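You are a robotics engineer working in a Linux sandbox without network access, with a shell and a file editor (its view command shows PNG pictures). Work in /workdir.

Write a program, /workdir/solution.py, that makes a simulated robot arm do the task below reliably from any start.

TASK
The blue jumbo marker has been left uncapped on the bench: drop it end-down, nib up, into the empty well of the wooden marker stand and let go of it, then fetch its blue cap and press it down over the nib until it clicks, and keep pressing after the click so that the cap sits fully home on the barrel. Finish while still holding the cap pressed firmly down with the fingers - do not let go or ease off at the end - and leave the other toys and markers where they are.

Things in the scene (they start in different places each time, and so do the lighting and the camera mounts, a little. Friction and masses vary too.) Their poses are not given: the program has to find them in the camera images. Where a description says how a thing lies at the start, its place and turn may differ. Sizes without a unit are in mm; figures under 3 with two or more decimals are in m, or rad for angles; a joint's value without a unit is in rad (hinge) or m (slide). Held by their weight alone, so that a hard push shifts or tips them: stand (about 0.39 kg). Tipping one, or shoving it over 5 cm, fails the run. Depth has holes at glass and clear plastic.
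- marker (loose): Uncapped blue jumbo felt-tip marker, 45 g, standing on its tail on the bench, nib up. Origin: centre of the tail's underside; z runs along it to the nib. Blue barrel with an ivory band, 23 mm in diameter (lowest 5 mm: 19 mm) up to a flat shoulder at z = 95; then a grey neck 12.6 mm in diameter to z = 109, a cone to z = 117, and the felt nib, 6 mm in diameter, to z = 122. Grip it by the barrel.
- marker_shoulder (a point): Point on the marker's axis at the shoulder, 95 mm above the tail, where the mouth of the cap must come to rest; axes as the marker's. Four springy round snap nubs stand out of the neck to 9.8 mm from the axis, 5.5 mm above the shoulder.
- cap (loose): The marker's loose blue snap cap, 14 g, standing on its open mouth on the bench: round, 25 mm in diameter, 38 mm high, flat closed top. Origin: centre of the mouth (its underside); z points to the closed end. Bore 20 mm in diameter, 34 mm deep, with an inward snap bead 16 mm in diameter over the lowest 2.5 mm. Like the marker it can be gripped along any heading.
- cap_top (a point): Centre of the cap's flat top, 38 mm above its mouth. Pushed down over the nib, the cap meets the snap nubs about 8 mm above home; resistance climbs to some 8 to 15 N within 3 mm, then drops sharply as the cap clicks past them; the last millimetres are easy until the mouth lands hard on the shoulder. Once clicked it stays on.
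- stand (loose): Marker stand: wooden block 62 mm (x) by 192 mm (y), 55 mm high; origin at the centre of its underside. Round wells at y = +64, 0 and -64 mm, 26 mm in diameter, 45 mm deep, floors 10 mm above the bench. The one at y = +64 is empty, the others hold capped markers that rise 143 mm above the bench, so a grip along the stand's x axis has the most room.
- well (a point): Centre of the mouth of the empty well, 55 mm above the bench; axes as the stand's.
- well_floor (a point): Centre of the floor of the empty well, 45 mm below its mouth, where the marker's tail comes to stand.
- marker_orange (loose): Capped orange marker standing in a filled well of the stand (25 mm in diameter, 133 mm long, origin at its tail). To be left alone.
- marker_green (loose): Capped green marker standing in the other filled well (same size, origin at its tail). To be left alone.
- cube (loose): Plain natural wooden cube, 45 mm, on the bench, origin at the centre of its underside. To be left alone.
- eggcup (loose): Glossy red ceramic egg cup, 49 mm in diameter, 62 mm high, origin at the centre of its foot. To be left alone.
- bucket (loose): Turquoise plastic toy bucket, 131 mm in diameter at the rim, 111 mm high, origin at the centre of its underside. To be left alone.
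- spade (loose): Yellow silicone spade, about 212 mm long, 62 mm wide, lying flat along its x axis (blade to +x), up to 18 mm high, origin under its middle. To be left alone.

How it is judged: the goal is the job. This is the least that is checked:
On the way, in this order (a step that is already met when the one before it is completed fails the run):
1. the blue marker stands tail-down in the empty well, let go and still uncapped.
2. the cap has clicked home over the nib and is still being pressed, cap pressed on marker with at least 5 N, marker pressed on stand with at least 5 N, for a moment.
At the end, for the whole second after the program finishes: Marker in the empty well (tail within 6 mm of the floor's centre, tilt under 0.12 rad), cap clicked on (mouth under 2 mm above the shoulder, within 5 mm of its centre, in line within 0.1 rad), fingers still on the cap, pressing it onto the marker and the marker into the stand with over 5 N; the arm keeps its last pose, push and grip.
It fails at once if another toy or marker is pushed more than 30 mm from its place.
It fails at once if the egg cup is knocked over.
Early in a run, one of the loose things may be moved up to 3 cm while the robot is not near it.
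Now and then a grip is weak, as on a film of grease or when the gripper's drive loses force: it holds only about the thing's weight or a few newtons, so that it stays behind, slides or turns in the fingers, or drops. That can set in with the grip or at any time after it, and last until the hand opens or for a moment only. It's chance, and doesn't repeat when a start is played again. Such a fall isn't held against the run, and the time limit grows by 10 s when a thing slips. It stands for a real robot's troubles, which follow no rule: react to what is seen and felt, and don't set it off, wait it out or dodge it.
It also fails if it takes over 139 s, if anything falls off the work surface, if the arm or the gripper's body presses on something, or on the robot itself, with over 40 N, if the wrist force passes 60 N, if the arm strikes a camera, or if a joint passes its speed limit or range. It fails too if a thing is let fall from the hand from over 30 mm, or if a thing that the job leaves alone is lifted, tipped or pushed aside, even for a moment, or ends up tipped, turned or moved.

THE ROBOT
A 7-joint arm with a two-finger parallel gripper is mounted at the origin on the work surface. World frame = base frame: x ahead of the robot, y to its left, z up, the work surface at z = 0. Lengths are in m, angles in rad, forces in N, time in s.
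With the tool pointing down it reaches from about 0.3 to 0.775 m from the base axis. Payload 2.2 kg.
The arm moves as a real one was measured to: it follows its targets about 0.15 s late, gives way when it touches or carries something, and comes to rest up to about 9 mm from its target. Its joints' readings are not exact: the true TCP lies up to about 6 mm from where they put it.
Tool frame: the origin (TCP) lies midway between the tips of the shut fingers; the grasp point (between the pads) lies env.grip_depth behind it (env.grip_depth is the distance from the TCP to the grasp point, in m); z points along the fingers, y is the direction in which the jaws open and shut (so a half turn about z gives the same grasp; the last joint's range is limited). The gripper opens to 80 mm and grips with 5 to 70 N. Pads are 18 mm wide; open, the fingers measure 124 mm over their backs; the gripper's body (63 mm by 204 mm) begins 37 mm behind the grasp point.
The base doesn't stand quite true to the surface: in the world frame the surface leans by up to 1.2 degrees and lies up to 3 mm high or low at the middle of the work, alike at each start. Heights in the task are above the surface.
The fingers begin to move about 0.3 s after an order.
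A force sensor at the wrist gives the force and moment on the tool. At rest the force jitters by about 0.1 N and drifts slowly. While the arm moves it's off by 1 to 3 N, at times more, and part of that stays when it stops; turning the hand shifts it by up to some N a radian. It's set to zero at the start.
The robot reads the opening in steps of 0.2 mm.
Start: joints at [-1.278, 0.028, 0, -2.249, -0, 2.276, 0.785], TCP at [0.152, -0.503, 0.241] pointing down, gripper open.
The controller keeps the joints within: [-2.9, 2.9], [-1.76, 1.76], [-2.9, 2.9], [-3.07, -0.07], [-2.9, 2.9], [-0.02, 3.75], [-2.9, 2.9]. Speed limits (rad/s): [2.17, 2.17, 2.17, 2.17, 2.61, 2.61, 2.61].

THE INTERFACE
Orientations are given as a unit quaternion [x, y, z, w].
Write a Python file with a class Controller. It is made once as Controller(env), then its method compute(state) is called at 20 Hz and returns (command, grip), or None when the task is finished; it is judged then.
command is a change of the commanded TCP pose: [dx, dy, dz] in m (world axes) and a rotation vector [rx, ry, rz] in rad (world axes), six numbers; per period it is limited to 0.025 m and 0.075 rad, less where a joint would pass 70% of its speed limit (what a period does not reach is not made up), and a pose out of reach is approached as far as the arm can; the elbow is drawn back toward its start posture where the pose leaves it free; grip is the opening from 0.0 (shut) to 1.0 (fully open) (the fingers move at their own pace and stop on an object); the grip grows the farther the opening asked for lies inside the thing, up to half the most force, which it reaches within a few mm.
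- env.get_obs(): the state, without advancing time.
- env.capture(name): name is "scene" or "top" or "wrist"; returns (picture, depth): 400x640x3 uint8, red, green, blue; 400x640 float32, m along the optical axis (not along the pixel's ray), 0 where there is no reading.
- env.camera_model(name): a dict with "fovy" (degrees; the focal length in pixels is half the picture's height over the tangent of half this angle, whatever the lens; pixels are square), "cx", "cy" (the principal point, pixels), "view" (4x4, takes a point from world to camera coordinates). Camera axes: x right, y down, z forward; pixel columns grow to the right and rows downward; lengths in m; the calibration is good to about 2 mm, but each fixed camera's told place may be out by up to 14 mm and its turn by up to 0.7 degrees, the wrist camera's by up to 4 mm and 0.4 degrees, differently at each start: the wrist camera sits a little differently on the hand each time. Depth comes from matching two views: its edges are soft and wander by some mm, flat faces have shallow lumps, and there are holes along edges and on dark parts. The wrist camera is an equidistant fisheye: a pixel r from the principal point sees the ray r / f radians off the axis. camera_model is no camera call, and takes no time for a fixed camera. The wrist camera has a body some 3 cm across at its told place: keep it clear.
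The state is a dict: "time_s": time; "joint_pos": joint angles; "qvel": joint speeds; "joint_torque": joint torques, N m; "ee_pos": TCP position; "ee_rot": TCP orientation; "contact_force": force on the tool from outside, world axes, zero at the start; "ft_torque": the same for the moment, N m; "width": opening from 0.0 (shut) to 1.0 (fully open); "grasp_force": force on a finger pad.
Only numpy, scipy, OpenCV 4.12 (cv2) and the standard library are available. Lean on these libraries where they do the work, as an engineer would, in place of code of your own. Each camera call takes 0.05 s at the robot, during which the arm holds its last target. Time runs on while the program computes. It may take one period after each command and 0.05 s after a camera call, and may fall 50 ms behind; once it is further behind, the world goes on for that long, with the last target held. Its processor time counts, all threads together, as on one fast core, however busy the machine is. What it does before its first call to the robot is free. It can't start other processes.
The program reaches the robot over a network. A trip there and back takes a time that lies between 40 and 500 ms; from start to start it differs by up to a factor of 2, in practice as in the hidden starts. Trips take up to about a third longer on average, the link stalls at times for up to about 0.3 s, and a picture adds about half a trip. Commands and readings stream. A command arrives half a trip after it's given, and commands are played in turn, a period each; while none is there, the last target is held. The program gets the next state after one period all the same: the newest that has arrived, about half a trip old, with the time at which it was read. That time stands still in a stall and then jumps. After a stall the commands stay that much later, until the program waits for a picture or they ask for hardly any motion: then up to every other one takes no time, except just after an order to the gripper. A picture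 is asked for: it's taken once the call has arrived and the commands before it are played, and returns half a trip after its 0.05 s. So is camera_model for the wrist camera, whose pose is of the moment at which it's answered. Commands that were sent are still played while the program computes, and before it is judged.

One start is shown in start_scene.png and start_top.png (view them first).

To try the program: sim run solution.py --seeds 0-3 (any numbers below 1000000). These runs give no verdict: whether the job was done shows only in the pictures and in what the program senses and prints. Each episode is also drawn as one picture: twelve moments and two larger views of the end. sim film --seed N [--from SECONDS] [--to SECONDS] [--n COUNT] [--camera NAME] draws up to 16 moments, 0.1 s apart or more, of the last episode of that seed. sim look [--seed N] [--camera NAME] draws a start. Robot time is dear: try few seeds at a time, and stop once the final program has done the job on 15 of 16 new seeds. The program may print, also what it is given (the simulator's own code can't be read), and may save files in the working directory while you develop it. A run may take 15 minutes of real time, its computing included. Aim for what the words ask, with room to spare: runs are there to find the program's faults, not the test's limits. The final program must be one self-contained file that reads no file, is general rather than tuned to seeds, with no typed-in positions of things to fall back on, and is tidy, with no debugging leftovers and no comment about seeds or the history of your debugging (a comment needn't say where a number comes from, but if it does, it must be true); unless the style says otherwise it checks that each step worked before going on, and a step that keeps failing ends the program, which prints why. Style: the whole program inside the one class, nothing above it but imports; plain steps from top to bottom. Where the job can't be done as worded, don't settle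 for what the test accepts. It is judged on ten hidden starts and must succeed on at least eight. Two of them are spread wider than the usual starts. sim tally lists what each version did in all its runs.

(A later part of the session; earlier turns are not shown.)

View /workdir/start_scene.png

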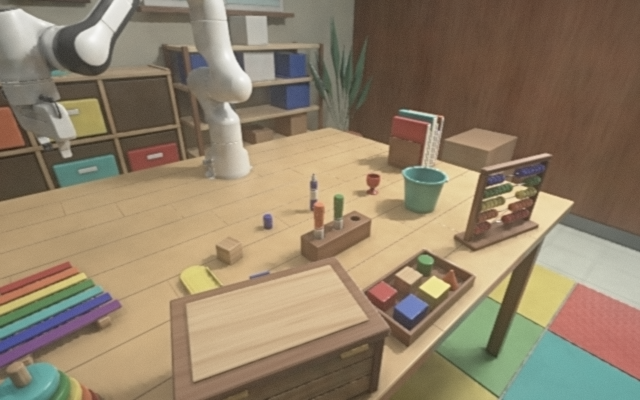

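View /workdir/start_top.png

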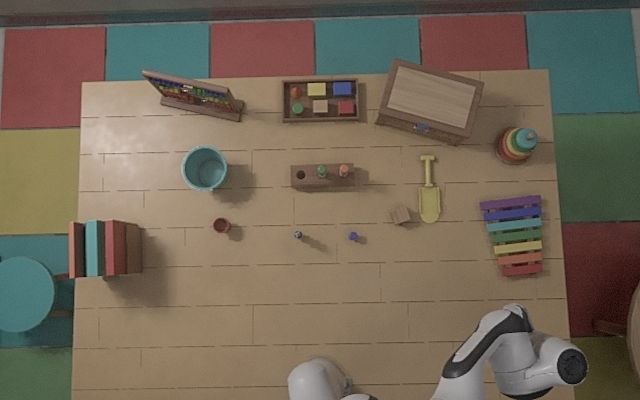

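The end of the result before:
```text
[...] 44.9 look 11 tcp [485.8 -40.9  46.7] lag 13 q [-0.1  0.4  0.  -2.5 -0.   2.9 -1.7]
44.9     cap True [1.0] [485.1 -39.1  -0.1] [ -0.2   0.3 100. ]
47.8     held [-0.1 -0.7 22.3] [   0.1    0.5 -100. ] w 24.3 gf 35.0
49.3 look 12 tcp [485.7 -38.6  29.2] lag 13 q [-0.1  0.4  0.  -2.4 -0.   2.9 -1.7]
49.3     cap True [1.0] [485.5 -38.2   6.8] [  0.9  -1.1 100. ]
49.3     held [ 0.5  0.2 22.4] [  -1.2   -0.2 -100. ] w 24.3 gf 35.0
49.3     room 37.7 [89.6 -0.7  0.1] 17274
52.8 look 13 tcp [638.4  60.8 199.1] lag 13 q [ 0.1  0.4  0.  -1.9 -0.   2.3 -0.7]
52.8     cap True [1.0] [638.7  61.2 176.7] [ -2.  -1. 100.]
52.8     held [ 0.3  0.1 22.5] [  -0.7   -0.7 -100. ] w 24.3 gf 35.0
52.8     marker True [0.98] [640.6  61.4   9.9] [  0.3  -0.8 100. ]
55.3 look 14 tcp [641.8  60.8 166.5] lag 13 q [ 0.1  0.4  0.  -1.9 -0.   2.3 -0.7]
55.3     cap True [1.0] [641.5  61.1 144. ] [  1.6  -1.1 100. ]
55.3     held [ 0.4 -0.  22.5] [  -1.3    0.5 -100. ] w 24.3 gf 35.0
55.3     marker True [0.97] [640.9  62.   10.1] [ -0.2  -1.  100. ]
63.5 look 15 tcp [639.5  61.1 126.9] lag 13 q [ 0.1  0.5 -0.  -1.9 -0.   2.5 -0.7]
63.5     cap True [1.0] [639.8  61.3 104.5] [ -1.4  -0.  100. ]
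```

```bash
cd /workdir; awk '$1>23 && $1<37 || $1>52' d/s0/trace | tr -s ' '; echo; awk '$1>19 && $1<24 || $1>26 && $1<37 || $1>55' d/s1/trace | tr -s ' '; grep drawn out.txt; cp $(grep 'seed 0 drawn' out.txt | awk '{print $NF}') v0.png
```

View /workdir/v0.png

```text
23.24 [685.3 -64.3 193.8] err [ 1.8 0.3 -5.6] [15.3 0.5 8.2] trim [ 3.4 -0.8 -1.9 -3.9 -17.9 -0.1] F [-0.1 -0.2 -0.3] w 21.9 35 [ 7.1 3.5 110.9]
23.43 [685.3 -64.3 193.8] err [ 1.8 0.3 -5.6] [15.4 2. 8.2] trim [ 2.9 -1.2 -1.8 -6.2 -17.9 -0.2] F [ 0.1 0.1 -0.3] w 21.9 35 [ 7.1 3.5 110.9]
23.63 [685.3 -64.4 193.8] err [ 2. 0.3 -4.2] [15.2 3.6 8.1] trim [ 2.3 -1.6 -1.7 -8.4 -17.8 -0.2] F [ 0.1 -0.1 -0.4] w 21.9 35 [ 7.1 3.4 110.9]
23.83 [684.3 -65.3 192.3] err [ 2.4 -0. 2.9] [12.9 5.7 7.1] trim [ 1.8 -1.9 -1.6 -10.5 -18. -0.3] F [ 0.9 -0.1 -0.1] w 21.9 35 [ 6. 2.3 109.4]
24.03 [680.1 -66.2 182.6] err [ 0.2 -0.3 4.8] [10.5 7. 5.9] trim [ 1.8 -2. -1.6 -12.1 -18.6 -0.4] F [-0.7 0. -0.8] w 21.9 35 [ 1.6 1.1 99.7]
24.24 [677.2 -67.3 170.6] err [-1. -0.9 1.3] [8.4 5.5 4.6] trim [ 2.1 -2. -1.5 -13.5 -19.3 -0.4] F [ 1.2 -0.2 -0.5] w 21.9 35 [-1.1 -0.1 87.7]
24.43 [676.3 -67.8 166.2] err [-1.5 -1.4 -1.7] [6.2 3. 4.3] trim [ 2.5 -1.9 -1.5 -14.5 -19.9 -0.4] F [ 0.1 -0.5 -0.2] w 21.9 35 [-1.8 -0.8 83.3]
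24.63 [676.8 -67.8 166.4] err [-1. -1.4 -1.5] [4. 0.9 4.8] trim [ 2.8 -1.7 -1.5 -15.2 -20.1 -0.4] F [-0.2 0.2 -0.5] w 21.9 35 [-1.1 -1. 83.5]
24.84 [677.1 -67.9 166.5] err [-0.7 -1.4 -1.5] [2. 0.1 5.3] trim [ 3. -1.4 -1.5 -15.7 -20.2 -0.5] F [ 0.1 0.3 -0.1] w 21.9 35 [-0.8 -1.2 83.5]
25.03 [677.2 -67.8 166.5] err [-0.6 -1.4 -1.4] [ 0.4 -0.5 5.8] trim [ 3.1 -1.2 -1.5 -15.8 -20.1 -0.5] F [-0.1 0.3 -0.3] w 21.9 35 [-0.6 -1.3 83.6]
25.23 [677.3 -67.7 166.5] err [-0.5 -1.2 -1.4] [-1.1 -0.7 6.4] trim [ 3.2 -0.9 -1.5 -15.8 -20. -0.5] F [ 0. -0.3 -0.5] w 21.9 35 [-0.5 -1.3 83.6]
25.43 [677.4 -67.5 166.5] err [-0.4 -1.1 -1.4] [-2.4 -0.8 7. ] trim [ 3.3 -0.6 -1.5 -15.5 -19.8 -0.5] F [-0.1 0.1 -0.3] w 21.9 35 [-0.4 -1.2 83.6]
25.64 [677.4 -67.3 166.5] err [-0.4 -0.9 -1.4] [-3.6 -0.7 7.5] trim [ 3.4 -0.4 -1.5 -15.1 -19.7 -0.5] F [-0.2 0.2 -0.5] w 21.9 35 [-0.4 -1.1 83.6]
25.84 [677.4 -67.1 166.5] err [-0.4 -0.7 -1.4] [-4.5 -0.6 8. ] trim [ 3.5 -0.1 -1.5 -14.6 -19.6 -0.4] F [-0.3 0. -0. ] w 21.9 35 [-0.4 -1. 83.6]
26.04 [677.5 -67. 166.5] err [-0.4 -0.5 -1.4] [-5.4 -0.6 8.4] trim [ 3.5 0.1 -1.5 -13.9 -19.4 -0.4] F [-0.2 -0.2 0.1] w 21.9 35 [-0.3 -0.9 83.6]
26.24 [677.5 -66.9 166.5] err [-0.3 -0.4 -1.4] [-6. -0.5 8.8] trim [ 3.6 0.3 -1.5 -13.1 -19.3 -0.4] F [-0.3 -0.2 -0.1] w 21.9 35 [-0.3 -0.9 83.6]
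26.44 [677.5 -66.7 166.5] err [-0.3 -0.3 -1.4] [-6.6 -0.4 9.1] trim [ 3.7 0.4 -1.5 -12.2 -19.2 -0.3] F [-0. -0.2 -0.2] w 21.9 35 [-0.3 -0.8 83.6]
26.64 [677.5 -66.7 166.5] err [-0.3 -0.2 -1.4] [-7.1 -0.4 9.4] trim [ 3.8 0.6 -1.5 -11.3 -19.1 -0.3] F [-0.1 -0.3 -0.4] w 21.9 35 [-0.3 -0.8 83.6]
26.84 [677.5 -66.6 166.5] err [-0.3 -0.1 -1.4] [-7.5 -0.3 9.6] trim [ 3.8 0.8 -1.5 -10.3 -19. -0.3] F [-0.3 -0.3 -0.1] w 21.9 35 [-0.3 -0.7 83.6]
26.92 [677.5 -66.6 166.5] err [-0.3 -0.1 -1.4] [-7.6 -0.3 9.6] trim [ 3.9 0.9 -1.5 -9.2 -19. -0.2] F [-0.2 -0.3 -0.4] w 21.9 35 [-0.3 -0.7 83.6]
27.24 [677.5 -66.5 166.5] err [-0.3 -0. -1.4] [-8. -0.3 9.9] trim [ 4. 1. -1.5 -8.1 -18.9 -0.2] F [-0.2 0. -0.2] w 21.9 35 [-0.3 -0.7 83.6]
27.43 [677.4 -65.9 166.4] err [-0.3 0.1 -1.4] [-8.6 -0.4 10.1] trim [ 4.1 1.2 -1.5 -7. -18.8 -0.2] F [-0.2 -0. -0.2] w 21.9 35 [ 0.4 -2.1 83.4]
28.49 [677.4 -65.9 166.4] err [-0.3 0.1 -1.4] [-10.5 -2.8 10.1] trim [ 4.1 1.3 -1.5 -5.8 -18.7 -0.1] F [-0.2 -0.4 -0.3] w 21.9 35 [ 0.4 -2.1 83.4]
28.69 [677.4 -65.9 166.4] err [-0.3 0.1 -1.4] [-12. -4.7 10.1] trim [ 4.2 1.5 -1.5 -4.7 -18.6 -0.1] F [-0.3 -0.3 -0.3] w 21.9 35 [ 0.4 -2.1 83.4]
28.88 [677.4 -65.8 166.1] err [-0.4 -0.1 3.4] [-11.9 -4.3 10.1] trim [ 4.3 1.6 -1.5 -3.5 -18.5 -0. ] F [-0.4 -0.7 0.2] w 21.9 35 [ 0.3 -2. 83.1]
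29.08 [676.6 -65.3 157.3] err [-1.1 -0.3 6.7] [-11. 1.1 10.9] trim [ 4.4 1.8 -1.5 -2.1 -18.7 0. ] F [0. 0.1 0.2] w 21.9 35 [-1. -1.4 74.2]
29.28 [676.5 -64.7 145.4] err [-0.9 0. -2.7] [-9.5 3.3 11.1] trim [ 4.7 2. -1.5 -0.7 -19.1 0.1] F [-0.5 -0.4 -1.6] w 21.9 35 [-1.2 -0.7 62.4]
29.48 [677.1 -64.6 145.2] err [-0.3 0.1 -2.8] [-8.5 0.8 10.2] trim [ 4.9 2.1 -1.5 0.5 -19.3 0.1] F [ 0.2 0. -0.4] w 21.9 35 [-0.4 -0.5 62.2]
30.15 [677.4 -64. 145.3] err [ 0. 0.6 -2.7] [-5.1 -0.3 7.2] trim [ 4.9 2.1 -1.5 1.5 -19.2 0.2] F [0. 0. 0.] w 21.9 35 [-0.3 0.4 62.5]
30.53 [677.4 -64. 145.3] err [ 0. 0.6 -2.7] [-4.9 -0.1 7.1] trim [ 4.9 2.1 -1.5 2.2 -19.1 0.2] F [0.3 0.2 0.2] w 21.9 35 [-0.3 0.5 62.5]
30.73 [677.4 -64. 145.3] err [ 0. 0.6 -2.5] [-4.5 0.2 7. ] trim [ 4.9 2. -1.5 2.9 -19. 0.2] F [ 0.3 0.1 -0.1] w 21.9 35 [-0.3 0.5 62.5]
30.93 [677.4 -63.9 145.3] err [-0. 0.7 -1.2] [-3.5 0.5 6.5] trim [ 4.9 2. -1.5 3.5 -19. 0.2] F [0.1 0.2 0.3] w 21.9 35 [-0.3 0.6 62.5]
31.13 [677.4 -63.8 145.1] err [-0.1 0.8 1.1] [-2.5 1.2 6. ] trim [ 4.9 1.9 -1.5 4.1 -18.9 0.3] F [ 0.2 -0. 0.3] w 21.9 35 [-0.4 0.7 62.4]
31.32 [677.2 -63.7 142.6] err [-0.4 0.9 2. ] [-1.4 2.9 5.7] trim [ 5. 1.7 -1.5 4.5 -19.1 0.3] F [0.4 0. 0. ] w 21.9 35 [-0.7 0.9 59.8]
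31.52 [677.2 -63.6 138.2] err [-0.3 1. 1.8] [-0.4 3.6 5.6] trim [ 5.1 1.6 -1.5 4.7 -19.3 0.3] F [0.1 0.2 0.1] w 21.9 35 [-0.7 1.1 55.4]
31.73 [677.3 -63.7 133.7] err [-0.2 0.9 2.1] [0.4 3.8 5.4] trim [ 5.2 1.4 -1.5 4.9 -19.6 0.3] F [-0.1 0.4 0.2] w 21.9 35 [-0.6 1. 50.9]
31.93 [677.3 -63.8 128.5] err [-0.2 0.8 2.1] [1. 3.9 5.2] trim [ 5.2 1.2 -1.5 4.9 -20. 0.3] F [-0.1 -0. -0.2] w 21.9 35 [-0.5 0.9 45.7]
32.13 [677.4 -63.9 123.1] err [-0.1 0.6 2.1] [1.6 3.7 5.1] trim [ 5.3 1.1 -1.5 4.9 -20.3 0.3] F [-0. 0.3 0.4] w 21.9 35 [-0.4 0.8 40.4]
32.33 [677.4 -64. 117.9] err [-0. 0.5 2.3] [2.1 3.4 5. ] trim [ 5.3 0.9 -1.5 4.8 -20.6 0.3] F [-0.1 -0.2 -0.4] w 21.9 35 [-0.3 0.7 35.2]
32.52 [677.4 -64.1 112.6] err [-0. 0.4 2.2] [2.5 2.9 4.9] trim [ 5.4 0.8 -1.5 4.6 -20.8 0.3] F [0.2 0.2 0.2] w 21.9 35 [-0.2 0.6 29.8]
32.73 [677.4 -64.3 107.4] err [-0. 0.2 1.8] [2.8 2.3 4.8] trim [ 5.4 0.7 -1.5 4.3 -21. 0.3] F [0.3 0.3 0.4] w 21.9 35 [-0.1 0.5 24.6]
32.92 [677.3 -64.3 102.9] err [-0.1 0.2 1.8] [3.1 1.7 4.8] trim [ 5.4 0.7 -1.5 4. -21.1 0.3] F [-0.3 -0. 0.2] w 21.9 35 [-0.1 0.4 20.2]
33.12 [677.3 -64.4 99. ] err [-0.1 0.1 1.5] [3.2 1. 4.7] trim [ 5.4 0.6 -1.5 3.6 -21.2 0.3] F [0.2 0.8 0. ] w 21.9 35 [-0.1 0.3 16.2]
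33.33 [677.2 -64.5 95.9] err [-0.1 -0. 1.1] [3.2 0.2 4.7] trim [ 5.4 0.5 -1.5 3.2 -21.2 0.3] F [0.8 0.2 0. ] w 21.9 35 [-0.1 0.2 13.1]
33.52 [677.2 -64.5 93.8] err [-0.1 -0.1 0.6] [ 3.2 -0.4 4.6] trim [ 5.4 0.5 -1.5 2.7 -21.1 0.2] F [-0. 0.5 0.1] w 21.9 35 [-0.1 0.2 11. ]
33.73 [677.3 -64.6 93.1] err [-0. -0.1 0.3] [ 3.1 -1.2 4.6] trim [ 5.5 0.5 -1.5 2.2 -21. 0.2] F [-0. 0.4 0.5] w 21.9 35 [ 0.1 0.1 10.3]
33.92 [677.3 -64.6 93.1] err [-0. -0.1 0.3] [ 2.9 -1.2 4.6] trim [ 5.4 0.4 -1.5 1.9 -20.8 0.2] F [0.1 0.5 0.5] w 21.9 35 
34.12 [677.3 -64.6 93.1] err [-0. -0.2 0.3] [ 2.7 -1.2 4.7] trim [ 5.4 0.4 -1.5 1.9 -20.8 0.2] F [0.1 0.2 0.3] w 21.9 35 
34.33 [677.3 -64.6 93.1] err [-0. -0.1 0.3] [ 2.4 -1.2 4.8] trim [ 5.4 0.4 -1.5 1.9 -20.8 0.2] F [0.2 0.4 0.1] w 21.9 35 
34.53 [677.3 -64.6 93.1] err [-0. -0.1 0.3] [ 2.2 -1.1 4.9] trim [ 5.4 0.4 -1.5 1.9 -20.8 0.2] F [-0.1 0.1 0.4] w 21.9 35 
34.73 [677.3 -64.6 93.1] err [ 0. -0.2 0.3] [ 2.1 -1.3 4.9] trim [ 5.4 0.4 -1.5 1.9 -20.8 0.2] F [0.3 0.3 0.4] w 28.0 0 
34.92 [677.4 -64.7 93.1] err [ 0. -0.3 0.3] [ 2. -1.4 4.8] trim [ 5.4 0.4 -1.5 1.9 -20.8 0.2] F [0.6 0.1 0.5] w 47.4 0 
35.12 [677.4 -64.7 93.1] err [ 0. -0.2 0.3] [ 1.9 -1.4 4.8] trim [ 4.3 0.4 -1.1 1.8 -16. 0.2] F [0.3 0. 0.3] w 55.9 0 
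35.33 [677.4 -64.7 93.1] err [ 0. -0.3 0.3] [ 1.5 -1.1 3.7] trim [-0.5 0.4 0.7 1.7 3.4 0.1] F [0.2 0.1 0.5] w 56.1 0 
35.52 [677.4 -64.7 93.1] err [ 0. -0.3 0.3] [ 0.7 -0.6 2. ] trim [-4. 0.4 2. 1.7 17.9 0. ] F [0.2 0.1 0.6] w 56.1 0 
35.73 [677.4 -64.8 93.2] err [ 0.4 -0.5 -5.6] [-0.1 -0.3 0.4] trim [-4. 0.4 2. 1.7 17.9 0. ] F [0.4 0.4 0.2] w 56.1 0 
35.92 [681. -65.4 101.6] err [ 4.5 -1.3 -17.6] [-1.7 -9.6 -0.2] trim [-4. 0.4 2. 1.7 17.9 0. ] F [-0.1 0.2 0.1] w 56.1 0 
36.13 [680.7 -65.6 130.7] err [ 4.3 -1.7 -12.1] [-3. -3.5 -0.8] trim [-4. 0.4 2. 1.7 17.9 0. ] F [-1. -0.2 1. ] w 56.1 0 
52.17 [677.5 -64.3 164.9] err [-1.3 -0.2 -1.3] [ 15.7 6.2 -11.3] trim [ 7.8 -0.5 -1.8 -4.1 -10.5 -0.1] F [-0.2 -0.8 -0.6] w 24.3 35 [ -0.2 -1.7 142.7]
52.37 [678.6 -64.4 166. ] err [-0.2 -0.3 -0.2] [ 14.9 3.6 -10.7] trim [ 8. -0.6 -1.8 -6.3 -11.1 -0.2] F [-0.5 -0.8 -0.7] w 24.3 35 [ 0.9 -1.9 143.8]
52.56 [679.2 -64.6 165.8] err [ 0.4 -0.5 -0.4] [13.7 3.2 -9.7] trim [ 7.9 -0.5 -1.8 -8.3 -11.6 -0.2] F [-0.2 -1.1 -0.2] w 24.3 35 [ 1.5 -2.1 143.6]
52.76 [679.8 -64.5 165.7] err [ 1.1 -0.4 -0.5] [12.3 2.7 -8.1] trim [ 7.8 -0.5 -1.8 -10.1 -12.1 -0.3] F [-0.1 -0.6 -0.5] w 24.3 35 [ 2.2 -2. 143.5]
52.96 [680. -64.4 165.7] err [ 1.3 -0.3 -0.4] [10.9 2.6 -6.5] trim [ 7.5 -0.5 -1.8 -11.7 -12.5 -0.3] F [-0.2 -1. 0.1] w 24.3 35 [ 2.4 -1.9 143.5]
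53.16 [680.1 -64.3 165.7] err [ 1.3 -0.2 -0.4] [ 9.6 2.7 -5. ] trim [ 7.3 -0.5 -1.8 -13.2 -12.9 -0.4] F [-0.2 -0.8 0. ] w 24.3 35 [ 2.4 -1.9 143.5]
53.37 [680.1 -64.2 165.7] err [ 1.3 -0. -0.4] [ 8.4 2.8 -3.6] trim [ 7. -0.5 -1.8 -14.4 -13.3 -0.4] F [-0.1 -0.6 -0.2] w 24.3 35 [ 2.5 -1.7 143.5]
53.56 [680.1 -64.1 165.7] err [ 1.3 0.1 -0.4] [ 7.4 2.9 -2.4] trim [ 6.7 -0.6 -1.8 -15.6 -13.8 -0.4] F [-0.2 -0.8 -0.2] w 24.3 35 [ 2.5 -1.7 143.5]
53.76 [680.1 -64. 165.7] err [ 1.3 0.1 -0.4] [ 6.5 3. -1.4] trim [ 6.4 -0.7 -1.8 -16.5 -14.2 -0.4] F [-0.3 -0.6 -0.3] w 24.3 35 [ 2.5 -1.6 143.5]
53.97 [680.1 -64. 165.7] err [ 1.3 0.2 -0.4] [ 5.6 3.1 -0.4] trim [ 6.2 -0.7 -1.8 -17.4 -14.6 -0.4] F [-0.2 -0.8 -0.4] w 24.3 35 [ 2.5 -1.6 143.5]
54.17 [680.1 -64. 165.7] err [ 1.3 0.2 -0.4] [4.9 3.1 0.3] trim [ 5.9 -0.8 -1.8 -18.2 -15.1 -0.4] F [-0.6 -1.1 -0.1] w 24.3 35 [ 2.5 -1.6 143.5]
54.36 [680.1 -64. 165.7] err [ 1.3 0.2 -0.4] [4.3 3.2 0.9] trim [ 5.6 -0.9 -1.9 -18.8 -15.6 -0.5] F [-0.2 -0.6 -0. ] w 24.3 35 [ 2.5 -1.7 143.5]
54.56 [680.1 -64. 165.7] err [ 1.4 0.1 -0.4] [3.7 3.2 1.4] trim [ 5.3 -0.9 -1.9 -19.4 -16. -0.5] F [-0.2 -0.6 0.1] w 24.3 35 [ 2.5 -1.7 143.5]
54.77 [680.2 -64.1 165.8] err [ 1.4 0.1 -0.4] [3.2 3. 1.9] trim [ 5.1 -1. -1.9 -19.9 -16.5 -0.5] F [-0.2 -0.4 0.1] w 24.3 35 [ 2.6 -1.8 143.6]
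54.96 [680.2 -64.1 165.8] err [ 1.5 0. -0.4] [2.8 2.8 2.3] trim [ 4.8 -1. -1.9 -20.3 -16.9 -0.5] F [-0.5 -0.5 0.2] w 24.3 35 [ 2.6 -1.8 143.6]
55.87 [680.5 -64.1 166.2] err [ 1.5 -0.1 -0.5] [1. 1.7 3.3] trim [ 4.4 -1. -1.9 -20.6 -17.2 -0.5] F [-0. 0.4 0.1] w 24.3 35 [ 3.1 -2.2 144.2]
56.08 [680.5 -64.1 166.2] err [ 1.5 -0.1 -0.5] [-0.7 0.7 3.2] trim [ 4.1 -1. -1.9 -20.8 -17.5 -0.5] F [-0.1 0.3 0.2] w 24.3 35 [ 3.1 -2.2 144.2]
56.27 [680.5 -64.1 166.2] err [ 1.5 -0.1 -0.1] [-3.2 -0.7 3.1] trim [ 3.8 -1. -1.9 -21.1 -17.7 -0.5] F [-0.1 -0. -0.1] w 24.3 35 [ 3.1 -2.2 144.1]
56.47 [679.9 -64.1 165.2] err [ 1. -0. 1.2] [-5.8 -1.8 3.1] trim [ 3.5 -1. -1.9 -21.3 -18. -0.5] F [-0.3 -0.3 0.3] w 24.3 35 [ 2.6 -2.2 143.1]
56.67 [679.2 -63.9 161.8] err [0.3 0. 2. ] [-8.5 -2.3 3.2] trim [ 3.4 -1. -1.9 -21.2 -18.3 -0.4] F [0.1 0.6 0.1] w 24.3 35 [ 1.8 -2.1 139.8]
56.88 [678.7 -63.8 156.6] err [-0.1 0.1 1.9] [-10.7 -2.3 3.4] trim [ 3.4 -1. -1.9 -20.9 -18.5 -0.4] F [-0.3 0.3 0.4] w 24.3 35 [ 1.3 -2. 134.5]
57.07 [678.4 -63.7 151.3] err [-0.3 0.1 2.1] [-12.3 -1.9 3.6] trim [ 3.5 -1. -1.9 -20.2 -18.8 -0.4] F [-0.6 0.9 0.1] w 24.3 35 [ 1. -1.8 129.2]
57.27 [678.2 -63.6 145.9] err [-0.5 0.1 1.9] [-12.8 -0.9 3.9] trim [ 3.5 -1. -1.9 -19.1 -19. -0.4] F [-0.2 -0.3 -0.2] w 24.3 35 [ 0.7 -1.7 123.8]
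57.48 [678.1 -63.6 141. ] err [-0.5 0.1 1.2] [-12.7 0.2 4.1] trim [ 3.7 -1. -1.9 -17.6 -19.2 -0.3] F [0.5 0.4 0. ] w 24.3 35 [ 0.6 -1.7 118.9]
57.67 [678. -63.5 137.9] err [-0.5 0.2 0.5] [-12.6 0.7 4.3] trim [ 3.8 -0.9 -1.9 -15.9 -19.3 -0.3] F [-1. -0.2 -0.1] w 24.3 35 [ 0.5 -1.6 115.8]
57.87 [678. -63.5 136.7] err [-0.4 0.2 -0.4] [-12.6 0.5 4.3] trim [ 3.9 -0.9 -1.9 -14.1 -19.4 -0.2] F [-0. 0.2 -0.5] w 24.3 35 [ 0.5 -1.6 114.7]
58.07 [678.1 -63.5 136.8] err [-0.4 0.1 -0.3] [-12.7 0.1 4.3] trim [ 3.9 -0.9 -1.9 -12.3 -19.4 -0.2] F [-0.1 0.6 -0. ] w 24.3 35 [ 0.6 -1.6 114.7]
58.27 [678.1 -63.5 136.8] err [-0.3 0.1 -0.3] [-12.7 0. 4.3] trim [ 4. -0.9 -1.9 -10.4 -19.4 -0.1] F [-0.1 0.4 -0. ] w 24.3 35 [ 0.6 -1.6 114.7]
58.47 [678.1 -63.5 136.8] err [-0.3 0.1 -0.3] [-12.7 0. 4.3] trim [ 4.1 -0.8 -1.9 -8.6 -19.3 -0.1] F [-0.1 0.1 -0.4] w 24.3 35 [ 0.6 -1.6 114.7]
58.67 [678.1 -63.5 136.5] err [-0.4 0.2 1. ] [-12.6 0.2 4.4] trim [ 4.2 -0.8 -1.9 -6.8 -19.3 -0. ] F [-0.2 0.2 -0. ] w 24.3 35 [ 0.6 -1.6 114.4]
58.88 [678.4 -63.5 135.9] err [-0.1 0.2 2. ] [-12.7 -1.4 4.4] trim [ 4.2 -0.8 -1.9 -5. -19.2 0. ] F [0.2 0.6 1.2] w 24.3 35 [ 1. -1.6 113.8]
59.07 [678.8 -63.5 135.6] err [0.2 0.2 3.3] [-12.8 -2.9 4.5] trim [ 4.2 -0.7 -1.9 -3.1 -18.9 0.1] F [0.2 0.7 2.4] w 24.3 35 [ 1.3 -1.6 113.6]
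59.27 [679.1 -63.6 135.4] err [0.5 0.1 4.7] [-13. -4.6 4.4] trim [ 4. -0.7 -1.9 -1.3 -18.3 0.1] F [0.2 1. 3.7] w 24.3 35 [ 1.7 -1.7 113.3]
59.48 [679.4 -63.7 135.2] err [0.7 0. 6.2] [-13. -5.7 4.3] trim [ 3.8 -0.6 -1.9 0.6 -17.5 0.1] F [0.3 0.8 4.9] w 24.3 35 [ 2. -1.8 113.2]
59.67 [679.3 -63.9 134.4] err [ 0.7 -0.2 6.9] [-13. -5.6 4.1] trim [ 3.6 -0.5 -1.9 2.5 -16.6 0.2] F [0.7 0.9 6.6] w 24.3 35 [ 2. -2. 112.3]
59.88 [679.4 -64. 134.2] err [ 0.7 -0.3 8.3] [-13. -5.9 4. ] trim [ 3.4 -0.4 -1.9 4.3 -15.7 0.2] F [0.4 1.2 6.5] w 24.3 35 [ 2. -2.1 112.1]
60.08 [679.4 -64.1 133.8] err [ 0.6 -0.3 9.5] [-13. -5.9 3.9] trim [ 3.1 -0.2 -1.9 6.2 -14.8 0.2] F [0.7 0.8 7. ] w 24.3 35 [ 2. -2.2 111.7]
60.27 [677.7 -64.5 128.5] err [-1. -0.8 5.8] [-12.5 1.3 3.1] trim [ 3.1 0. -1.9 8.1 -14.4 0.3] F [0.4 1.5 0.7] w 24.3 35 [ 0.2 -2.6 106.5]
60.48 [678.9 -64.6 127.7] err [ 0.2 -0.9 6.6] [-12.1 -3.4 2.4] trim [ 3. 0.4 -1.9 9.8 -13.9 0.3] F [-0.6 1.3 5.2] w 24.3 35 [ 1.5 -2.7 105.6]
60.67 [678.9 -64.4 127.6] err [ 0.2 -0.7 8.1] [-11.1 -3.3 1.4] trim [ 2.9 0.7 -1.9 11.5 -13.4 0.4] F [0. 1.3 6.4] w 24.3 35 [ 1.5 -2.5 105.5]
60.88 [678.9 -64.3 127.4] err [ 0.1 -0.5 9.6] [-9.7 -3.2 0.1] trim [ 2.7 0.9 -1.9 13. -12.9 0.4] F [0.2 1.2 7.8] w 24.3 35 [ 1.4 -2.3 105.4]
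61.08 [678.8 -64. 127.3] err [ 0. -0.2 11. ] [-8.2 -3.2 -1. ] trim [ 2.7 1. -2. 14.3 -12.4 0.4] F [0.3 1.1 9.1] w 24.3 35 [ 1.4 -2. 105.2]
61.27 [679. -63.4 127.2] err [ 0.1 0.4 12.5] [-6.7 -3.7 -1.6] trim [ 2.5 1.1 -2. 15.4 -11.9 0.4] F [ 0.5 1.1 10.4] w 24.3 35 [ 1.5 -1.4 105.1]
61.47 [679.1 -63.1 127. ] err [ 0.2 0.7 14. ] [-5.7 -4.2 -2.2] trim [ 2.4 1.1 -2. 16.2 -11.4 0.4] F [ 0.1 1.4 12.1] w 24.3 35 [ 1.7 -1. 105. ]
61.67 [679.2 -62.9 127. ] err [ 0.2 1. 15.5] [-4.7 -4.8 -2.8] trim [ 2.2 1.1 -2. 17. -10.7 0.4] F [ 0.1 1.4 13.3] w 24.3 35 [ 1.8 -0.8 104.9]
61.88 [679.3 -62.7 126.9] err [ 0.3 1.1 17. ] [-4.1 -5.2 -3.4] trim [ 2. 1.1 -2. 17.6 -10. 0.4] F [ 0.1 1.8 14.7] w 24.3 35 [ 1.9 -0.7 104.8]
62.07 [679.4 -62.7 126.8] err [ 0.3 1.2 18.5] [-3.6 -5.5 -3.9] trim [ 1.8 1.1 -2. 18.2 -9.2 0.4] F [ 0.1 2. 15.7] w 24.3 35 [ 2. -0.6 104.7]
62.27 [679.4 -62.6 126.8] err [ 0.3 1.2 20. ] [-3.2 -5.9 -4.3] trim [ 1.6 1. -2. 18.7 -8.4 0.4] F [-0.3 1.8 17.4] w 24.3 35 [ 2. -0.5 104.7]
62.47 [679.5 -62.6 126.7] err [ 0.3 1.3 21.2] [-2.9 -6. -4.6] trim [ 1.4 1. -2. 19.2 -7.5 0.4] F [-0.4 1.8 18.7] w 24.3 35 [ 2.1 -0.5 104.6]
62.67 [679.5 -62.6 126.7] err [ 0.3 1.3 22.2] [-2.5 -6.1 -5. ] trim [ 1.1 1. -2. 19.6 -6.7 0.4] F [-0.5 1.7 19.3] w 24.3 35 [ 2.1 -0.5 104.6]
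62.88 [679.4 -62.6 126.6] err [ 0.2 1.3 22.8] [-2.2 -6.1 -5.4] trim [ 0.9 0.9 -2. 19.9 -5.8 0.4] F [-0.4 1.8 19.6] w 24.3 35 [ 2. -0.5 104.6]

19.54 [539.2 -23.5 89.8] err [-0.1 -0.7 -3.1] [-1.9 6.6 -0.6] trim [-4. 0.2 2. 0.7 18. 0. ] F [-0. -1.1 -0.7] w 21.6 35 [-105.1 -79.8 6.8]
19.74 [539.2 -23.5 89.8] err [-0.1 -0.7 -3.1] [-1.9 6.6 -0.6] trim [-4. 0.2 2. 0.7 18. 0. ] F [-0.1 -1. -0.6] w 21.6 35 [-105.1 -79.8 6.8]
19.94 [539.2 -23.5 89.8] err [-0.1 -0.8 -3.9] [-1.9 6.6 -0.6] trim [-4. 0.2 2. 0.7 18. 0. ] F [-0. -0.7 -0.9] w 21.6 35 [-105.1 -79.8 6.8]
20.14 [540. -23.7 94.8] err [ 1.2 -1.1 -17.5] [-2.4 5.2 -0.8] trim [-4. 0.2 2. 0.7 18. 0. ] F [-0.6 -0.1 -1.4] w 21.6 35 [-104.2 -80.1 11.8]
20.34 [543.1 -24.7 123.7] err [ 4.5 -2.2 -23.7] [-5.4 1.2 -1.7] trim [-4. 0.2 2. 0.7 18. 0. ] F [ 0.3 -0.6 -1.3] w 21.6 35 [-100.7 -81.3 40.7]
20.54 [543.7 -25.2 167.8] err [ 5. -2.7 -21.1] [-9.9 -0.6 11.4] trim [-3. 0.1 1.5 0.5 13.5 0. ] F [0.6 0.2 0.4] w 21.6 35 [-99.9 -82.1 84.8]
20.74 [542. -25.3 210.5] err [ 3.2 -2.7 -16.2] [-15.8 1.1 109.5] trim [-1. 0. 0.5 0.2 4.5 0. ] F [-0.7 -1. -0.5] w 21.6 35 [-101.6 -82.5 127.4]
20.94 [540.2 -25.4 242.2] err [ 1.1 -2.7 -8.2] [-22.8 5.7 276.9] trim [ 0. -0. 0. 0. -0. 0.] F [-0.4 -0.5 -0.4] w 21.6 35 [-103.5 -82.6 159.2]
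21.14 [538.8 -25.2 253.6] err [-2. -3.5 -0.3] [-29. 11.9 482. ] trim [ 0. -0. 0. 0. -0. 0.] F [-0.3 -0.7 -0.3] w 21.6 35 [-105. -82.4 170.6]
21.34 [540.5 -21.8 254.6] err [-10.3 -7.7 0.4] [-32. 11.8 661.2] trim [ 0. -0. 0. 0. -0. 0.] F [-0.7 -0.7 -1. ] w 21.6 35 [-103.1 -78.7 171.5]
21.54 [553.1 -10.5 256.3] err [-14.5 -9.1 2. ] [-36.6 2.4 723.3] trim [ 0. -0. 0. 0. -0. 0.] F [-1.1 -0.2 -0.9] w 21.6 35 [-89.4 -67. 173.3]
21.74 [573.7 5.1 255.2] err [-14.3 -9.1 0.9] [-35.5 -11. 664.8] trim [ 0. -0. 0. 0. -0. 0.] F [-0.5 -1.6 0.3] w 21.6 35 [-67.6 -50.9 172.2]
21.94 [595.3 21.5 254.6] err [-13.4 -8.6 0.3] [-26.2 -20. 489.8] trim [ 0. -0. 0. 0. -0. 0.] F [ 0.5 -0.3 -1.5] w 21.6 35 [-45.1 -34.1 171.6]
22.14 [615.1 37.2 254.5] err [-11.7 -6.5 0.3] [-14.7 -23.8 291.1] trim [ 1. 0.1 -0.5 0.4 -4.5 0. ] F [ 0.9 0.9 -1.6] w 21.6 35 [-25. -18. 171.6]
22.34 [630.7 48.9 253.8] err [-8. -4. -0.3] [ -6.3 -24. 131.1] trim [ 3. 0.3 -1.5 1.2 -13.4 0. ] F [-0.4 -0.3 0.1] w 21.6 35 [ -9.2 -6.3 170.8]
22.54 [639.4 53.6 252.9] err [-2.3 -1.6 -1.1] [ -3.8 -21.3 41.9] trim [ 4. 0.4 -2. 1.6 -17.9 0. ] F [ 0.4 0.3 -0.6] w 21.6 35 [ -0.6 -1.7 169.9]
22.74 [640.8 53. 252.3] err [-1.1 -2.1 3.2] [ -4. -18.7 20.3] trim [ 4. 0.4 -2. 1.6 -17.9 0. ] F [ 0.1 -0.6 -0.3] w 21.6 35 [ 0.5 -2.4 169.3]
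22.94 [638.8 52.9 237.7] err [-3.5 -2.1 15.4] [-5.5 1.2 16.4] trim [ 4. 0.4 -2. 1.6 -17.9 0. ] F [0. 0.5 1.5] w 21.6 35 [ -3.1 -2.7 154.7]
23.93 [643.9 53.7 192.7] err [ 2.2 -1.5 -5.5] [-4.7 0.5 15.5] trim [ 3.6 0.8 -1.9 2.1 -18. 0. ] F [ 0.1 -0.1 -0.8] w 21.6 35 [ 4.1 -6.1 105.4]
26.52 [639.9 59.7 170.4] err [ 0.1 0.3 -2. ] [-3.9 -0.4 15.4] trim [ 2.6 3.8 -1.7 7.2 -19.3 0.2] F [ 0.1 0.1 -0.8] w 21.6 35 [ 0.7 -0.4 83. ]
26.73 [639.9 59.7 170.4] err [ 0.1 0.3 -2. ] [-3.7 -0.6 15.4] trim [ 2.6 3.8 -1.7 7.6 -19.3 0.2] F [ 0.3 -0.1 -0.8] w 21.6 35 [ 0.7 -0.4 83. ]
26.93 [639.9 59.7 170.4] err [ 0.1 0.3 -2. ] [-3.7 -0.7 15.4] trim [ 2.6 3.7 -1.7 8. -19.2 0.2] F [ 0.2 -0.1 -0.3] w 21.6 35 [ 0.7 -0.4 83. ]
27.12 [639.8 59.7 170.1] err [-0.1 0.3 2.9] [-3.5 -0.4 15.3] trim [ 2.6 3.7 -1.7 8.4 -19.1 0.2] F [ 0.1 -0.5 -0.1] w 21.6 35 [ 0.5 -0.4 82.7]
27.32 [638. 59.9 161. ] err [-1.5 0.2 6. ] [-3. 1.6 15.4] trim [ 2.7 3.7 -1.7 8.8 -19.2 0.3] F [ 0.1 -0.5 -0.2] w 21.6 35 [-1.4 -0.2 73.6]
27.52 [638. 60.2 149.8] err [-1.2 0.3 -2.7] [-2.5 1.8 15.9] trim [ 3. 3.7 -1.7 9. -19.5 0.3] F [-0.2 -0.5 -1.2] w 21.6 35 [-1.5 0.2 62.4]
27.73 [638.5 60.3 149.5] err [-0.6 0.4 -2.9] [-2. -0.7 15.8] trim [ 3.2 3.7 -1.7 9.3 -19.4 0.3] F [-0. 0. -0.8] w 21.6 35 [-0.7 0.3 62.1]
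27.93 [638.6 60.4 149.6] err [-0.6 0.5 -2.9] [-1.7 -1. 15.5] trim [ 3.3 3.6 -1.7 9.4 -19.3 0.3] F [ 0.1 -0.1 -0.3] w 21.6 35 [-0.6 0.4 62.1]
28.12 [638.7 60.4 149.6] err [-0.5 0.5 -2.9] [-1.4 -1.3 15.3] trim [ 3.4 3.5 -1.7 9.5 -19.1 0.3] F [ 0.1 -0.2 -0.6] w 21.6 35 [-0.5 0.5 62.2]
28.32 [638.7 60.4 149.6] err [-0.4 0.5 -2.8] [-1.2 -1.6 15.1] trim [ 3.5 3.4 -1.7 9.6 -18.9 0.3] F [ 0.3 -0.2 -0.6] w 21.6 35 [-0.4 0.5 62.2]
28.52 [638.7 60.5 149.6] err [-0.4 0.6 -2.8] [-1.1 -1.6 15. ] trim [ 3.6 3.3 -1.7 9.7 -18.7 0.3] F [ 0.2 -0.1 -0.5] w 21.6 35 [-0.4 0.5 62.2]
28.73 [638.7 60.5 149.6] err [-0.4 0.6 -2.8] [-1. -1.6 14.8] trim [ 3.7 3.2 -1.7 9.8 -18.5 0.3] F [-0.1 -0.2 -0.7] w 21.6 35 [-0.4 0.6 62.2]
28.93 [638.7 60.5 149.6] err [-0.4 0.6 -2.8] [-0.9 -1.6 14.8] trim [ 3.7 3.1 -1.7 9.8 -18.2 0.3] F [ 0.2 -0.2 -0.5] w 21.6 35 [-0.4 0.6 62.2]
29.12 [638.7 60.5 149.6] err [-0.4 0.6 -2.8] [-0.8 -1.6 14.7] trim [ 3.8 3. -1.7 9.8 -18. 0.3] F [ 0.2 0. -0.6] w 21.6 35 [-0.4 0.6 62.2]
29.32 [638.7 60.5 149.6] err [-0.4 0.6 -2.8] [-0.7 -1.6 14.6] trim [ 3.9 2.9 -1.7 9.9 -17.8 0.3] F [ 0.2 -0.3 -1. ] w 21.6 35 [-0.4 0.6 62.2]
29.52 [638.7 60.5 149.6] err [-0.4 0.6 -2.8] [-0.6 -1.5 14.5] trim [ 4. 2.7 -1.7 9.9 -17.6 0.3] F [ 0.1 -0.2 -0.6] w 21.6 35 [-0.4 0.6 62.2]
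29.73 [638.8 60.5 149.6] err [-0.4 0.6 -2.8] [-0.6 -1.6 14.5] trim [ 4. 2.6 -1.7 9.9 -17.4 0.3] F [ 0.3 -0.1 -0.6] w 21.6 35 [-0.4 0.7 62.2]
29.93 [638.8 60.5 149.7] err [-0.3 0.6 -2.7] [-0.5 -1.8 14.4] trim [ 4.1 2.5 -1.7 9.9 -17.1 0.3] F [ 0. -0.3 -0.5] w 21.6 35 [-0.3 0.7 62.3]
30.12 [638.9 60.5 149.8] err [-0.3 0.6 -2.7] [-0.5 -1.9 14.4] trim [ 4.1 2.4 -1.7 9.9 -16.9 0.3] F [ 0.3 -0.1 -0.5] w 21.6 35 [-0.2 0.7 62.3]
30.32 [638.9 60.5 149.8] err [-0.2 0.7 -2.6] [-0.4 -2. 14.4] trim [ 4.2 2.2 -1.7 9.9 -16.6 0.3] F [ 0.1 -0. -0.8] w 21.6 35 [-0.2 0.7 62.4]
30.52 [639.1 60.5 150. ] err [-0.1 0.7 -2.5] [-0.3 -2.4 14.3] trim [ 4.2 2.1 -1.7 9.9 -16.3 0.3] F [0. 0. 0.] w 21.6 35 [-0.3 0.7 62.7]
31.52 [639.1 60.5 150. ] err [-0.1 0.7 -2.5] [-0.3 -2.3 14.3] trim [ 4.2 2. -1.7 9.9 -16. 0.2] F [ 0. -0.4 0.2] w 21.6 35 [-0.3 0.7 62.7]
31.72 [639.1 60.5 150.1] err [-0.1 0.7 -2.5] [-0.3 -2.2 14.3] trim [ 4.2 1.9 -1.7 9.8 -15.7 0.2] F [-0.2 -0.5 -0.3] w 21.6 35 [-0.3 0.7 62.7]
31.92 [639.1 60.5 150. ] err [-0.1 0.7 -2.4] [-0.3 -2. 14.3] trim [ 4.2 1.7 -1.7 9.8 -15.4 0.2] F [-0.1 -0.2 -0.2] w 21.6 35 [-0.3 0.7 62.7]
32.12 [639.1 60.5 150.1] err [-0.1 0.6 -1.4] [-0.3 -1.9 14.2] trim [ 4.2 1.6 -1.7 9.8 -15.1 0.2] F [-0.2 -0.3 -0.5] w 21.6 35 [-0.3 0.7 62.7]
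32.32 [639.1 60.3 150. ] err [-0.2 0.5 0.7] [-0.4 -1.5 14. ] trim [ 4.2 1.5 -1.7 9.8 -14.8 0.2] F [-0.6 -0.6 0. ] w 21.6 35 [-0.3 0.5 62.6]
32.52 [638.4 60.2 147.7] err [-0.9 0.3 1.6] [-0.8 2.2 13.8] trim [ 4.3 1.4 -1.7 9.8 -14.7 0.2] F [-0.4 -0.4 -0.1] w 21.6 35 [-1.3 0.3 60.3]
32.72 [638.1 60. 143.7] err [-1.2 0.2 1.6] [-0.9 4. 13.6] trim [ 4.5 1.4 -1.6 9.9 -15. 0.2] F [-0.6 -0.6 0.4] w 21.6 35 [-1.7 0.2 56.3]
32.92 [638.1 60. 139.2] err [-1.2 0.2 1.8] [-0.9 4.6 13.5] trim [ 4.8 1.4 -1.6 9.9 -15.4 0.2] F [ 0.1 -0.6 0.5] w 21.6 35 [-1.7 0.1 51.9]
33.12 [638.1 59.9 134.3] err [-1.2 0.1 2. ] [-0.8 5. 13.4] trim [ 5.1 1.3 -1.6 10. -15.9 0.2] F [-1.1 -0.6 -0.3] w 21.6 35 [-1.7 0.1 47. ]
33.32 [638.2 59.9 129.1] err [-1.2 0.1 2.1] [-0.7 4.9 13.4] trim [ 5.3 1.3 -1.6 10.1 -16.4 0.3] F [-0.2 -0.9 0.1] w 21.6 35 [-1.6 0. 41.7]
33.52 [638.3 59.9 123.7] err [-1.1 0.1 2.1] [-0.5 4.5 13.4] trim [ 5.6 1.3 -1.6 10.1 -16.8 0.3] F [-0.8 -0.5 -0.1] w 21.6 35 [-1.5 0. 36.3]
33.72 [638.3 59.9 118.3] err [-1.1 0.1 2. ] [-0.3 3.9 13.4] trim [ 5.8 1.3 -1.6 10.1 -17.2 0.3] F [-0. -0.2 0.2] w 21.6 35 [-1.4 0.1 30.9]
33.92 [638.3 59.9 113.2] err [-1. 0.1 1.9] [-0.1 3.1 13.4] trim [ 6.1 1.3 -1.6 10.1 -17.5 0.3] F [-0.8 -0.8 0.3] w 21.6 35 [-1.3 0.1 25.8]
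34.12 [638.3 59.9 108.5] err [-1. 0.1 1.7] [ 0.1 2.3 13.4] trim [ 6.3 1.3 -1.6 10. -17.8 0.3] F [-0.7 -0.3 -0.2] w 21.6 35 [-1.2 0.1 21.2]
34.32 [638.3 59.9 104.5] err [-1.1 0.1 1.5] [ 0.2 1.5 13.4] trim [ 6.5 1.3 -1.6 10. -17.9 0.3] F [-0.5 -1.1 0.1] w 21.6 35 [-1.2 0.1 17.1]
34.52 [638.4 59.9 101.2] err [-0.9 0.1 1.2] [ 0.3 0.7 13.4] trim [ 6.7 1.2 -1.6 9.9 -18. 0.3] F [ 0.1 -0.6 0.3] w 21.6 35 [-1. 0.1 13.8]
34.72 [638.8 59.9 98.9] err [-0.6 0.1 0.8] [ 0.4 0.2 13.4] trim [ 6.8 1.2 -1.6 9.8 -18. 0.3] F [-0.4 -0.7 -0.2] w 21.6 35 [-0.6 0.1 11.5]
34.92 [639.1 59.9 97.7] err [-0.2 0. 0.3] [ 0.4 -0.2 13.3] trim [ 6.9 1.2 -1.6 9.6 -18. 0.3] F [-0.2 -0.8 -0. ] w 21.6 35 [-0.2 0.1 10.3]
35.12 [639.4 59.9 97.6] err [0.1 0. 0.2] [ 0.4 -0.6 13.3] trim [ 6.9 1.2 -1.6 9.5 -17.9 0.3] F [-0.4 -0.7 0. ] w 21.6 35 [ 0.1 0.1 10.2]
35.32 [639.4 59.9 97.6] err [0.1 0. 0.2] [ 0.4 -0.6 13.3] trim [ 6.9 1.2 -1.6 9.5 -17.9 0.3] F [-0.5 -0.4 -0.1] w 21.6 35 
35.52 [639.5 59.9 97.6] err [0.1 0.1 0.2] [ 0.4 -0.7 13.3] trim [ 6.9 1.2 -1.6 9.5 -17.9 0.3] F [-0.8 -0.6 0. ] w 21.6 35 
35.72 [639.5 59.9 97.6] err [0.1 0.1 0.2] [ 0.5 -0.7 13.3] trim [ 6.9 1.2 -1.6 9.5 -17.9 0.3] F [-0.8 -0.3 0.3] w 21.6 35 
35.92 [639.5 59.9 97.6] err [0.1 0.1 0.2] [ 0.4 -0.7 13.3] trim [ 6.9 1.2 -1.6 9.5 -17.9 0.3] F [-0.7 -0.4 0. ] w 21.6 35 
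36.12 [640. 59.8 98. ] err [0.6 0. 0.7] [ 0.5 -1.7 13.2] trim [ 6.9 1.2 -1.6 9.5 -17.9 0.3] F [-0.8 -0.5 0.5] w 33.3 0 
36.32 [640.1 59.8 98.2] err [0.8 0. 0.8] [ 0.5 -2.1 13.1] trim [ 6.9 1.2 -1.6 9.5 -17.9 0.3] F [-0.5 -0.6 0.2] w 52.7 0 
36.52 [640.1 59.8 98.2] err [ 0.8 -0. 0.8] [ 0.5 -2. 12.6] trim [ 4.2 0.8 -0.7 6.7 -8.9 0.2] F [-0.4 -0.5 0.1] w 55.9 0 
36.72 [640.1 59.8 98.2] err [ 0.8 -0. 0.8] [ 0.3 -1.4 9. ] trim [-1.3 -0. 1.1 1.1 9. 0.1] F [-0.7 -0.7 0.1] w 56.1 0 
36.92 [640.1 59.8 98.2] err [ 0.8 -0. 0.8] [ 0.1 -0.7 4.2] trim [-4. -0.4 2. -1.8 17.9 0. ] F [-0.7 -0.6 0.4] w 56.1 0 
55.52 [641.8 60.8 166.5] err [ 0.6 0.2 -0.5] [5.7 4. 8.2] trim [ 6.7 0.5 -1.9 -9.8 -12.1 -0.5] F [-0.1 0.3 0. ] w 24.3 35 [ 2.2 -0.7 144. ]
55.73 [641.8 60.8 166.5] err [ 0.6 0.2 -0.5] [6.3 5.6 8.3] trim [ 6.6 0.5 -1.9 -10.5 -12.5 -0.5] F [-0.4 -0.2 -0.4] w 24.3 35 [ 2.2 -0.7 144. ]
55.92 [641.8 60.8 166.5] err [ 0.6 0.2 -0.4] [7.2 7.7 8.2] trim [ 6.5 0.4 -1.9 -11.2 -12.8 -0.5] F [ 0. 0.1 -0.2] w 24.3 35 [ 2.2 -0.7 144. ]
56.12 [641.6 60.8 165.9] err [0.4 0.2 0.8] [ 7.9 11. 8. ] trim [ 6.4 0.4 -1.9 -11.9 -13.3 -0.5] F [-0. 0.1 0. ] w 24.3 35 [ 2. -0.7 143.4]
56.33 [641.4 60.9 163. ] err [0.2 0.3 1.7] [ 8.3 14.7 7.4] trim [ 6.4 0.3 -1.9 -12.5 -14.1 -0.5] F [-0.3 -0.3 0.2] w 24.3 35 [ 1.8 -0.6 140.5]
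56.52 [641.8 61.1 158.2] err [0.7 0.4 1.9] [ 8.8 15.7 6.8] trim [ 6.3 0.2 -1.9 -13.2 -15.1 -0.5] F [-0.5 -0.8 -0.6] w 24.3 35 [ 2.2 -0.4 135.8]
56.73 [642.3 61.4 152.8] err [1.3 0.6 2. ] [ 9. 15.4 6. ] trim [ 6.1 0.1 -1.9 -14. -16.3 -0.5] F [ 0.3 -0.1 -0.3] w 24.3 35 [ 2.8 -0.2 130.3]
56.92 [642.9 61.6 147.3] err [2. 0.7 1.8] [ 8.8 13.7 5.2] trim [ 5.9 -0.1 -1.9 -14.9 -17.5 -0.5] F [-0.4 -0.1 1. ] w 24.3 35 [ 3.4 0.1 124.8]
57.12 [643.4 61.8 142.3] err [2.6 0.8 1.3] [ 8.3 11.5 4.5] trim [ 5.4 -0.2 -1.9 -15.8 -18.6 -0.5] F [-0.1 -0.6 0.4] w 24.3 35 [ 3.9 0.2 119.8]
57.33 [643.3 61.8 138.6] err [2.6 0.8 0.5] [6.9 9.4 4.2] trim [ 5. -0.4 -1.9 -16.7 -19.8 -0.5] F [-0.1 0.4 -0.4] w 24.3 35 [ 3.9 0.2 116.1]
57.52 [643.2 61.7 136.9] err [ 2.6 0.7 -0.4] [5.7 7.2 4.2] trim [ 4.5 -0.6 -1.9 -17.5 -20.7 -0.5] F [-0.4 0.2 0. ] w 24.3 35 [ 3.9 0.1 114.5]
57.73 [643.3 61.6 136.7] err [ 2.7 0.5 -0.7] [4.7 5.8 4.1] trim [ 4.1 -0.7 -2. -18.1 -21.5 -0.6] F [0.3 0.2 0.3] w 24.3 35 [ 4. -0.1 114.3]
57.92 [643.2 61.4 136.4] err [ 2.6 0.4 -1. ] [3.7 4.6 4.1] trim [ 3.6 -0.8 -2. -18.6 -22.1 -0.6] F [-0.1 0.5 0.6] w 24.3 35 [ 3.9 -0.2 113.9]
58.12 [643.1 61.3 136. ] err [ 2.5 0.2 -1.4] [2.7 3.6 4. ] trim [ 3.2 -0.9 -2. -19. -22.6 -0.6] F [-0.2 0.1 0.5] w 24.3 35 [ 3.8 -0.4 113.5]
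58.33 [642.9 61.2 135.6] err [ 2.3 0.1 -1.4] [2. 2.7 4. ] trim [ 2.8 -0.9 -2. -19.3 -22.9 -0.6] F [-0.1 0.4 0.4] w 24.3 35 [ 3.7 -0.5 113.2]
58.52 [642.9 61.2 135.3] err [ 2.2 0.1 -0.1] [1.5 1.4 4. ] trim [ 2.4 -0.9 -2. -19.5 -23.2 -0.6] F [-0.5 0.1 1.9] w 24.3 35 [ 3.7 -0.5 112.8]
58.73 [642.9 61.2 135.1] err [2.3 0.2 1.3] [ 1.2 -0.1 3.9] trim [ 1.9 -1. -2. -19.7 -23.2 -0.6] F [-0.5 -0. 3.6] w 24.3 35 [ 3.8 -0.5 112.6]
58.92 [643. 61.3 134.9] err [2.2 0.3 2.7] [ 0.9 -1.2 3.8] trim [ 1.5 -1. -2. -19.8 -23.1 -0.6] F [-0.8 0.2 5.1] w 24.3 35 [ 3.8 -0.5 112.4]
59.12 [643. 61.3 134.7] err [2.2 0.3 4.2] [ 0.7 -2.1 3.8] trim [ 1. -1.1 -2.1 -20. -22.9 -0.6] F [-1.3 -0.2 7.2] w 24.3 35 [ 3.9 -0.4 112.3]
59.33 [643. 61.3 134.6] err [2.2 0.4 5.6] [ 0.6 -2.9 3.7] trim [ 0.5 -1.1 -2.1 -20. -22.6 -0.6] F [-1.5 -0.2 8.9] w 24.3 35 [ 3.9 -0.4 112.1]
59.52 [642.8 61.3 134.2] err [1.9 0.4 6.9] [ 0.4 -3.5 3.6] trim [ 0. -1.2 -2.1 -20.1 -22.1 -0.6] F [-1.5 -0.3 10.4] w 24.3 35 [ 3.7 -0.4 111.8]
59.73 [641.7 61.3 132.7] err [0.8 0.4 6.9] [ 0.3 -3.3 3.5] trim [ -0.3 -1.2 -2.1 -20.2 -21.7 -0.6] F [-0.7 0.4 6.1] w 24.3 35 [ 2.6 -0.4 110.3]
59.92 [639. 60.7 127. ] err [-1.7 -0.3 2.7] [-0.1 -2.8 3.6] trim [ -0.1 -1.2 -2.1 -20.2 -21.5 -0.6] F [ 0.6 -0.3 2.7] w 24.3 35 [ -0.1 -1. 104.5]
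60.12 [639. 61. 126.9] err [-1.8 -0. 4.2] [-0.1 -2.8 3.8] trim [ 0.2 -1.2 -2.1 -20.2 -21.1 -0.6] F [-0.7 -0.3 4.5] w 24.3 35 [ -0.2 -0.8 104.4]
60.33 [638.9 60.9 126.8] err [-2. -0. 5.7] [-0.2 -2.6 3.8] trim [ 0.5 -1.2 -2.1 -20.2 -20.8 -0.7] F [-0.8 -0.3 6.1] w 24.3 35 [ -0.2 -0.8 104.4]
60.52 [638.9 60.9 126.8] err [-2. -0. 7.3] [-0.2 -2.9 3.7] trim [ 0.8 -1.1 -2.1 -20.2 -20.4 -0.7] F [-0.8 -0.5 7.3] w 24.3 35 [ -0.2 -0.8 104.3]
60.73 [638.9 60.9 126.8] err [-2. -0. 8.8] [-0.1 -3.3 3.7] trim [ 1.1 -1.1 -2.1 -20.2 -20. -0.7] F [-0.9 -0.2 8.2] w 24.3 35 [ -0.2 -0.8 104.3]
60.92 [639. 60.9 126.7] err [-2. -0. 10.4] [-0.1 -3.7 3.7] trim [ 1.4 -1.1 -2. -20.2 -19.6 -0.7] F [-1.1 -0.2 9.8] w 24.3 35 [ -0.1 -0.9 104.2]
61.12 [639.1 60.9 126.7] err [-1.9 -0. 11.9] [-0. -4.3 3.7] trim [ 1.6 -1. -2. -20.2 -19.1 -0.7] F [-1.4 -0.3 10.8] w 24.3 35 [ 0. -0.9 104.2]
61.33 [639.3 60.9 126.6] err [-1.9 -0. 13.5] [ 0. -4.9 3.7] trim [ 1.8 -1. -2. -20.2 -18.5 -0.7] F [-1.6 -0.5 12.2] w 24.3 35 [ 0.2 -0.9 104.2]
61.52 [639.4 60.9 126.6] err [-1.8 0. 15.1] [ 0.1 -5.5 3.7] trim [ 1.8 -1. -2. -20.3 -17.8 -0.7] F [-2. -0.4 13.8] w 24.3 35 [ 0.3 -0.9 104.1]
61.73 [639.5 60.9 126.5] err [-1.7 0. 16.6] [ 0.1 -6.1 3.7] trim [ 1.8 -1. -2. -20.3 -17.1 -0.8] F [-2. -0.7 15.4] w 24.3 35 [ 0.5 -0.9 104.1]
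61.92 [639.6 60.9 126.5] err [-1.7 0.1 18.2] [ 0.1 -6.6 3.7] trim [ 1.8 -0.9 -2. -20.3 -16.3 -0.8] F [-2.2 -0.3 16.9] w 24.3 35 [ 0.6 -0.9 104. ]
62.12 [639.7 60.9 126.4] err [-1.6 0.1 19.7] [ 0.2 -7.1 3.7] trim [ 1.7 -0.9 -2. -20.4 -15.4 -0.8] F [-2.3 -0.5 18. ] w 24.3 35 [ 0.7 -0.9 104. ]
62.33 [639.8 60.9 126.4] err [-1.6 0.1 20.8] [ 0.2 -7.4 3.7] trim [ 1.6 -0.9 -2. -20.4 -14.5 -0.8] F [-2.4 -0.5 19.4] w 24.3 35 [ 0.8 -0.9 103.9]
62.52 [639.8 60.9 126.4] err [-1.6 0.1 21.8] [ 0.1 -7.5 3.8] trim [ 1.5 -0.8 -2. -20.5 -13.6 -0.9] F [-2.5 -0.6 19.9] w 24.3 35 [ 0.8 -0.8 103.9]
seed 0 drawn, picture: /workdir/pics/film_11_0.png
seed 1 drawn, picture: /workdir/pics/film_11_1.png
```

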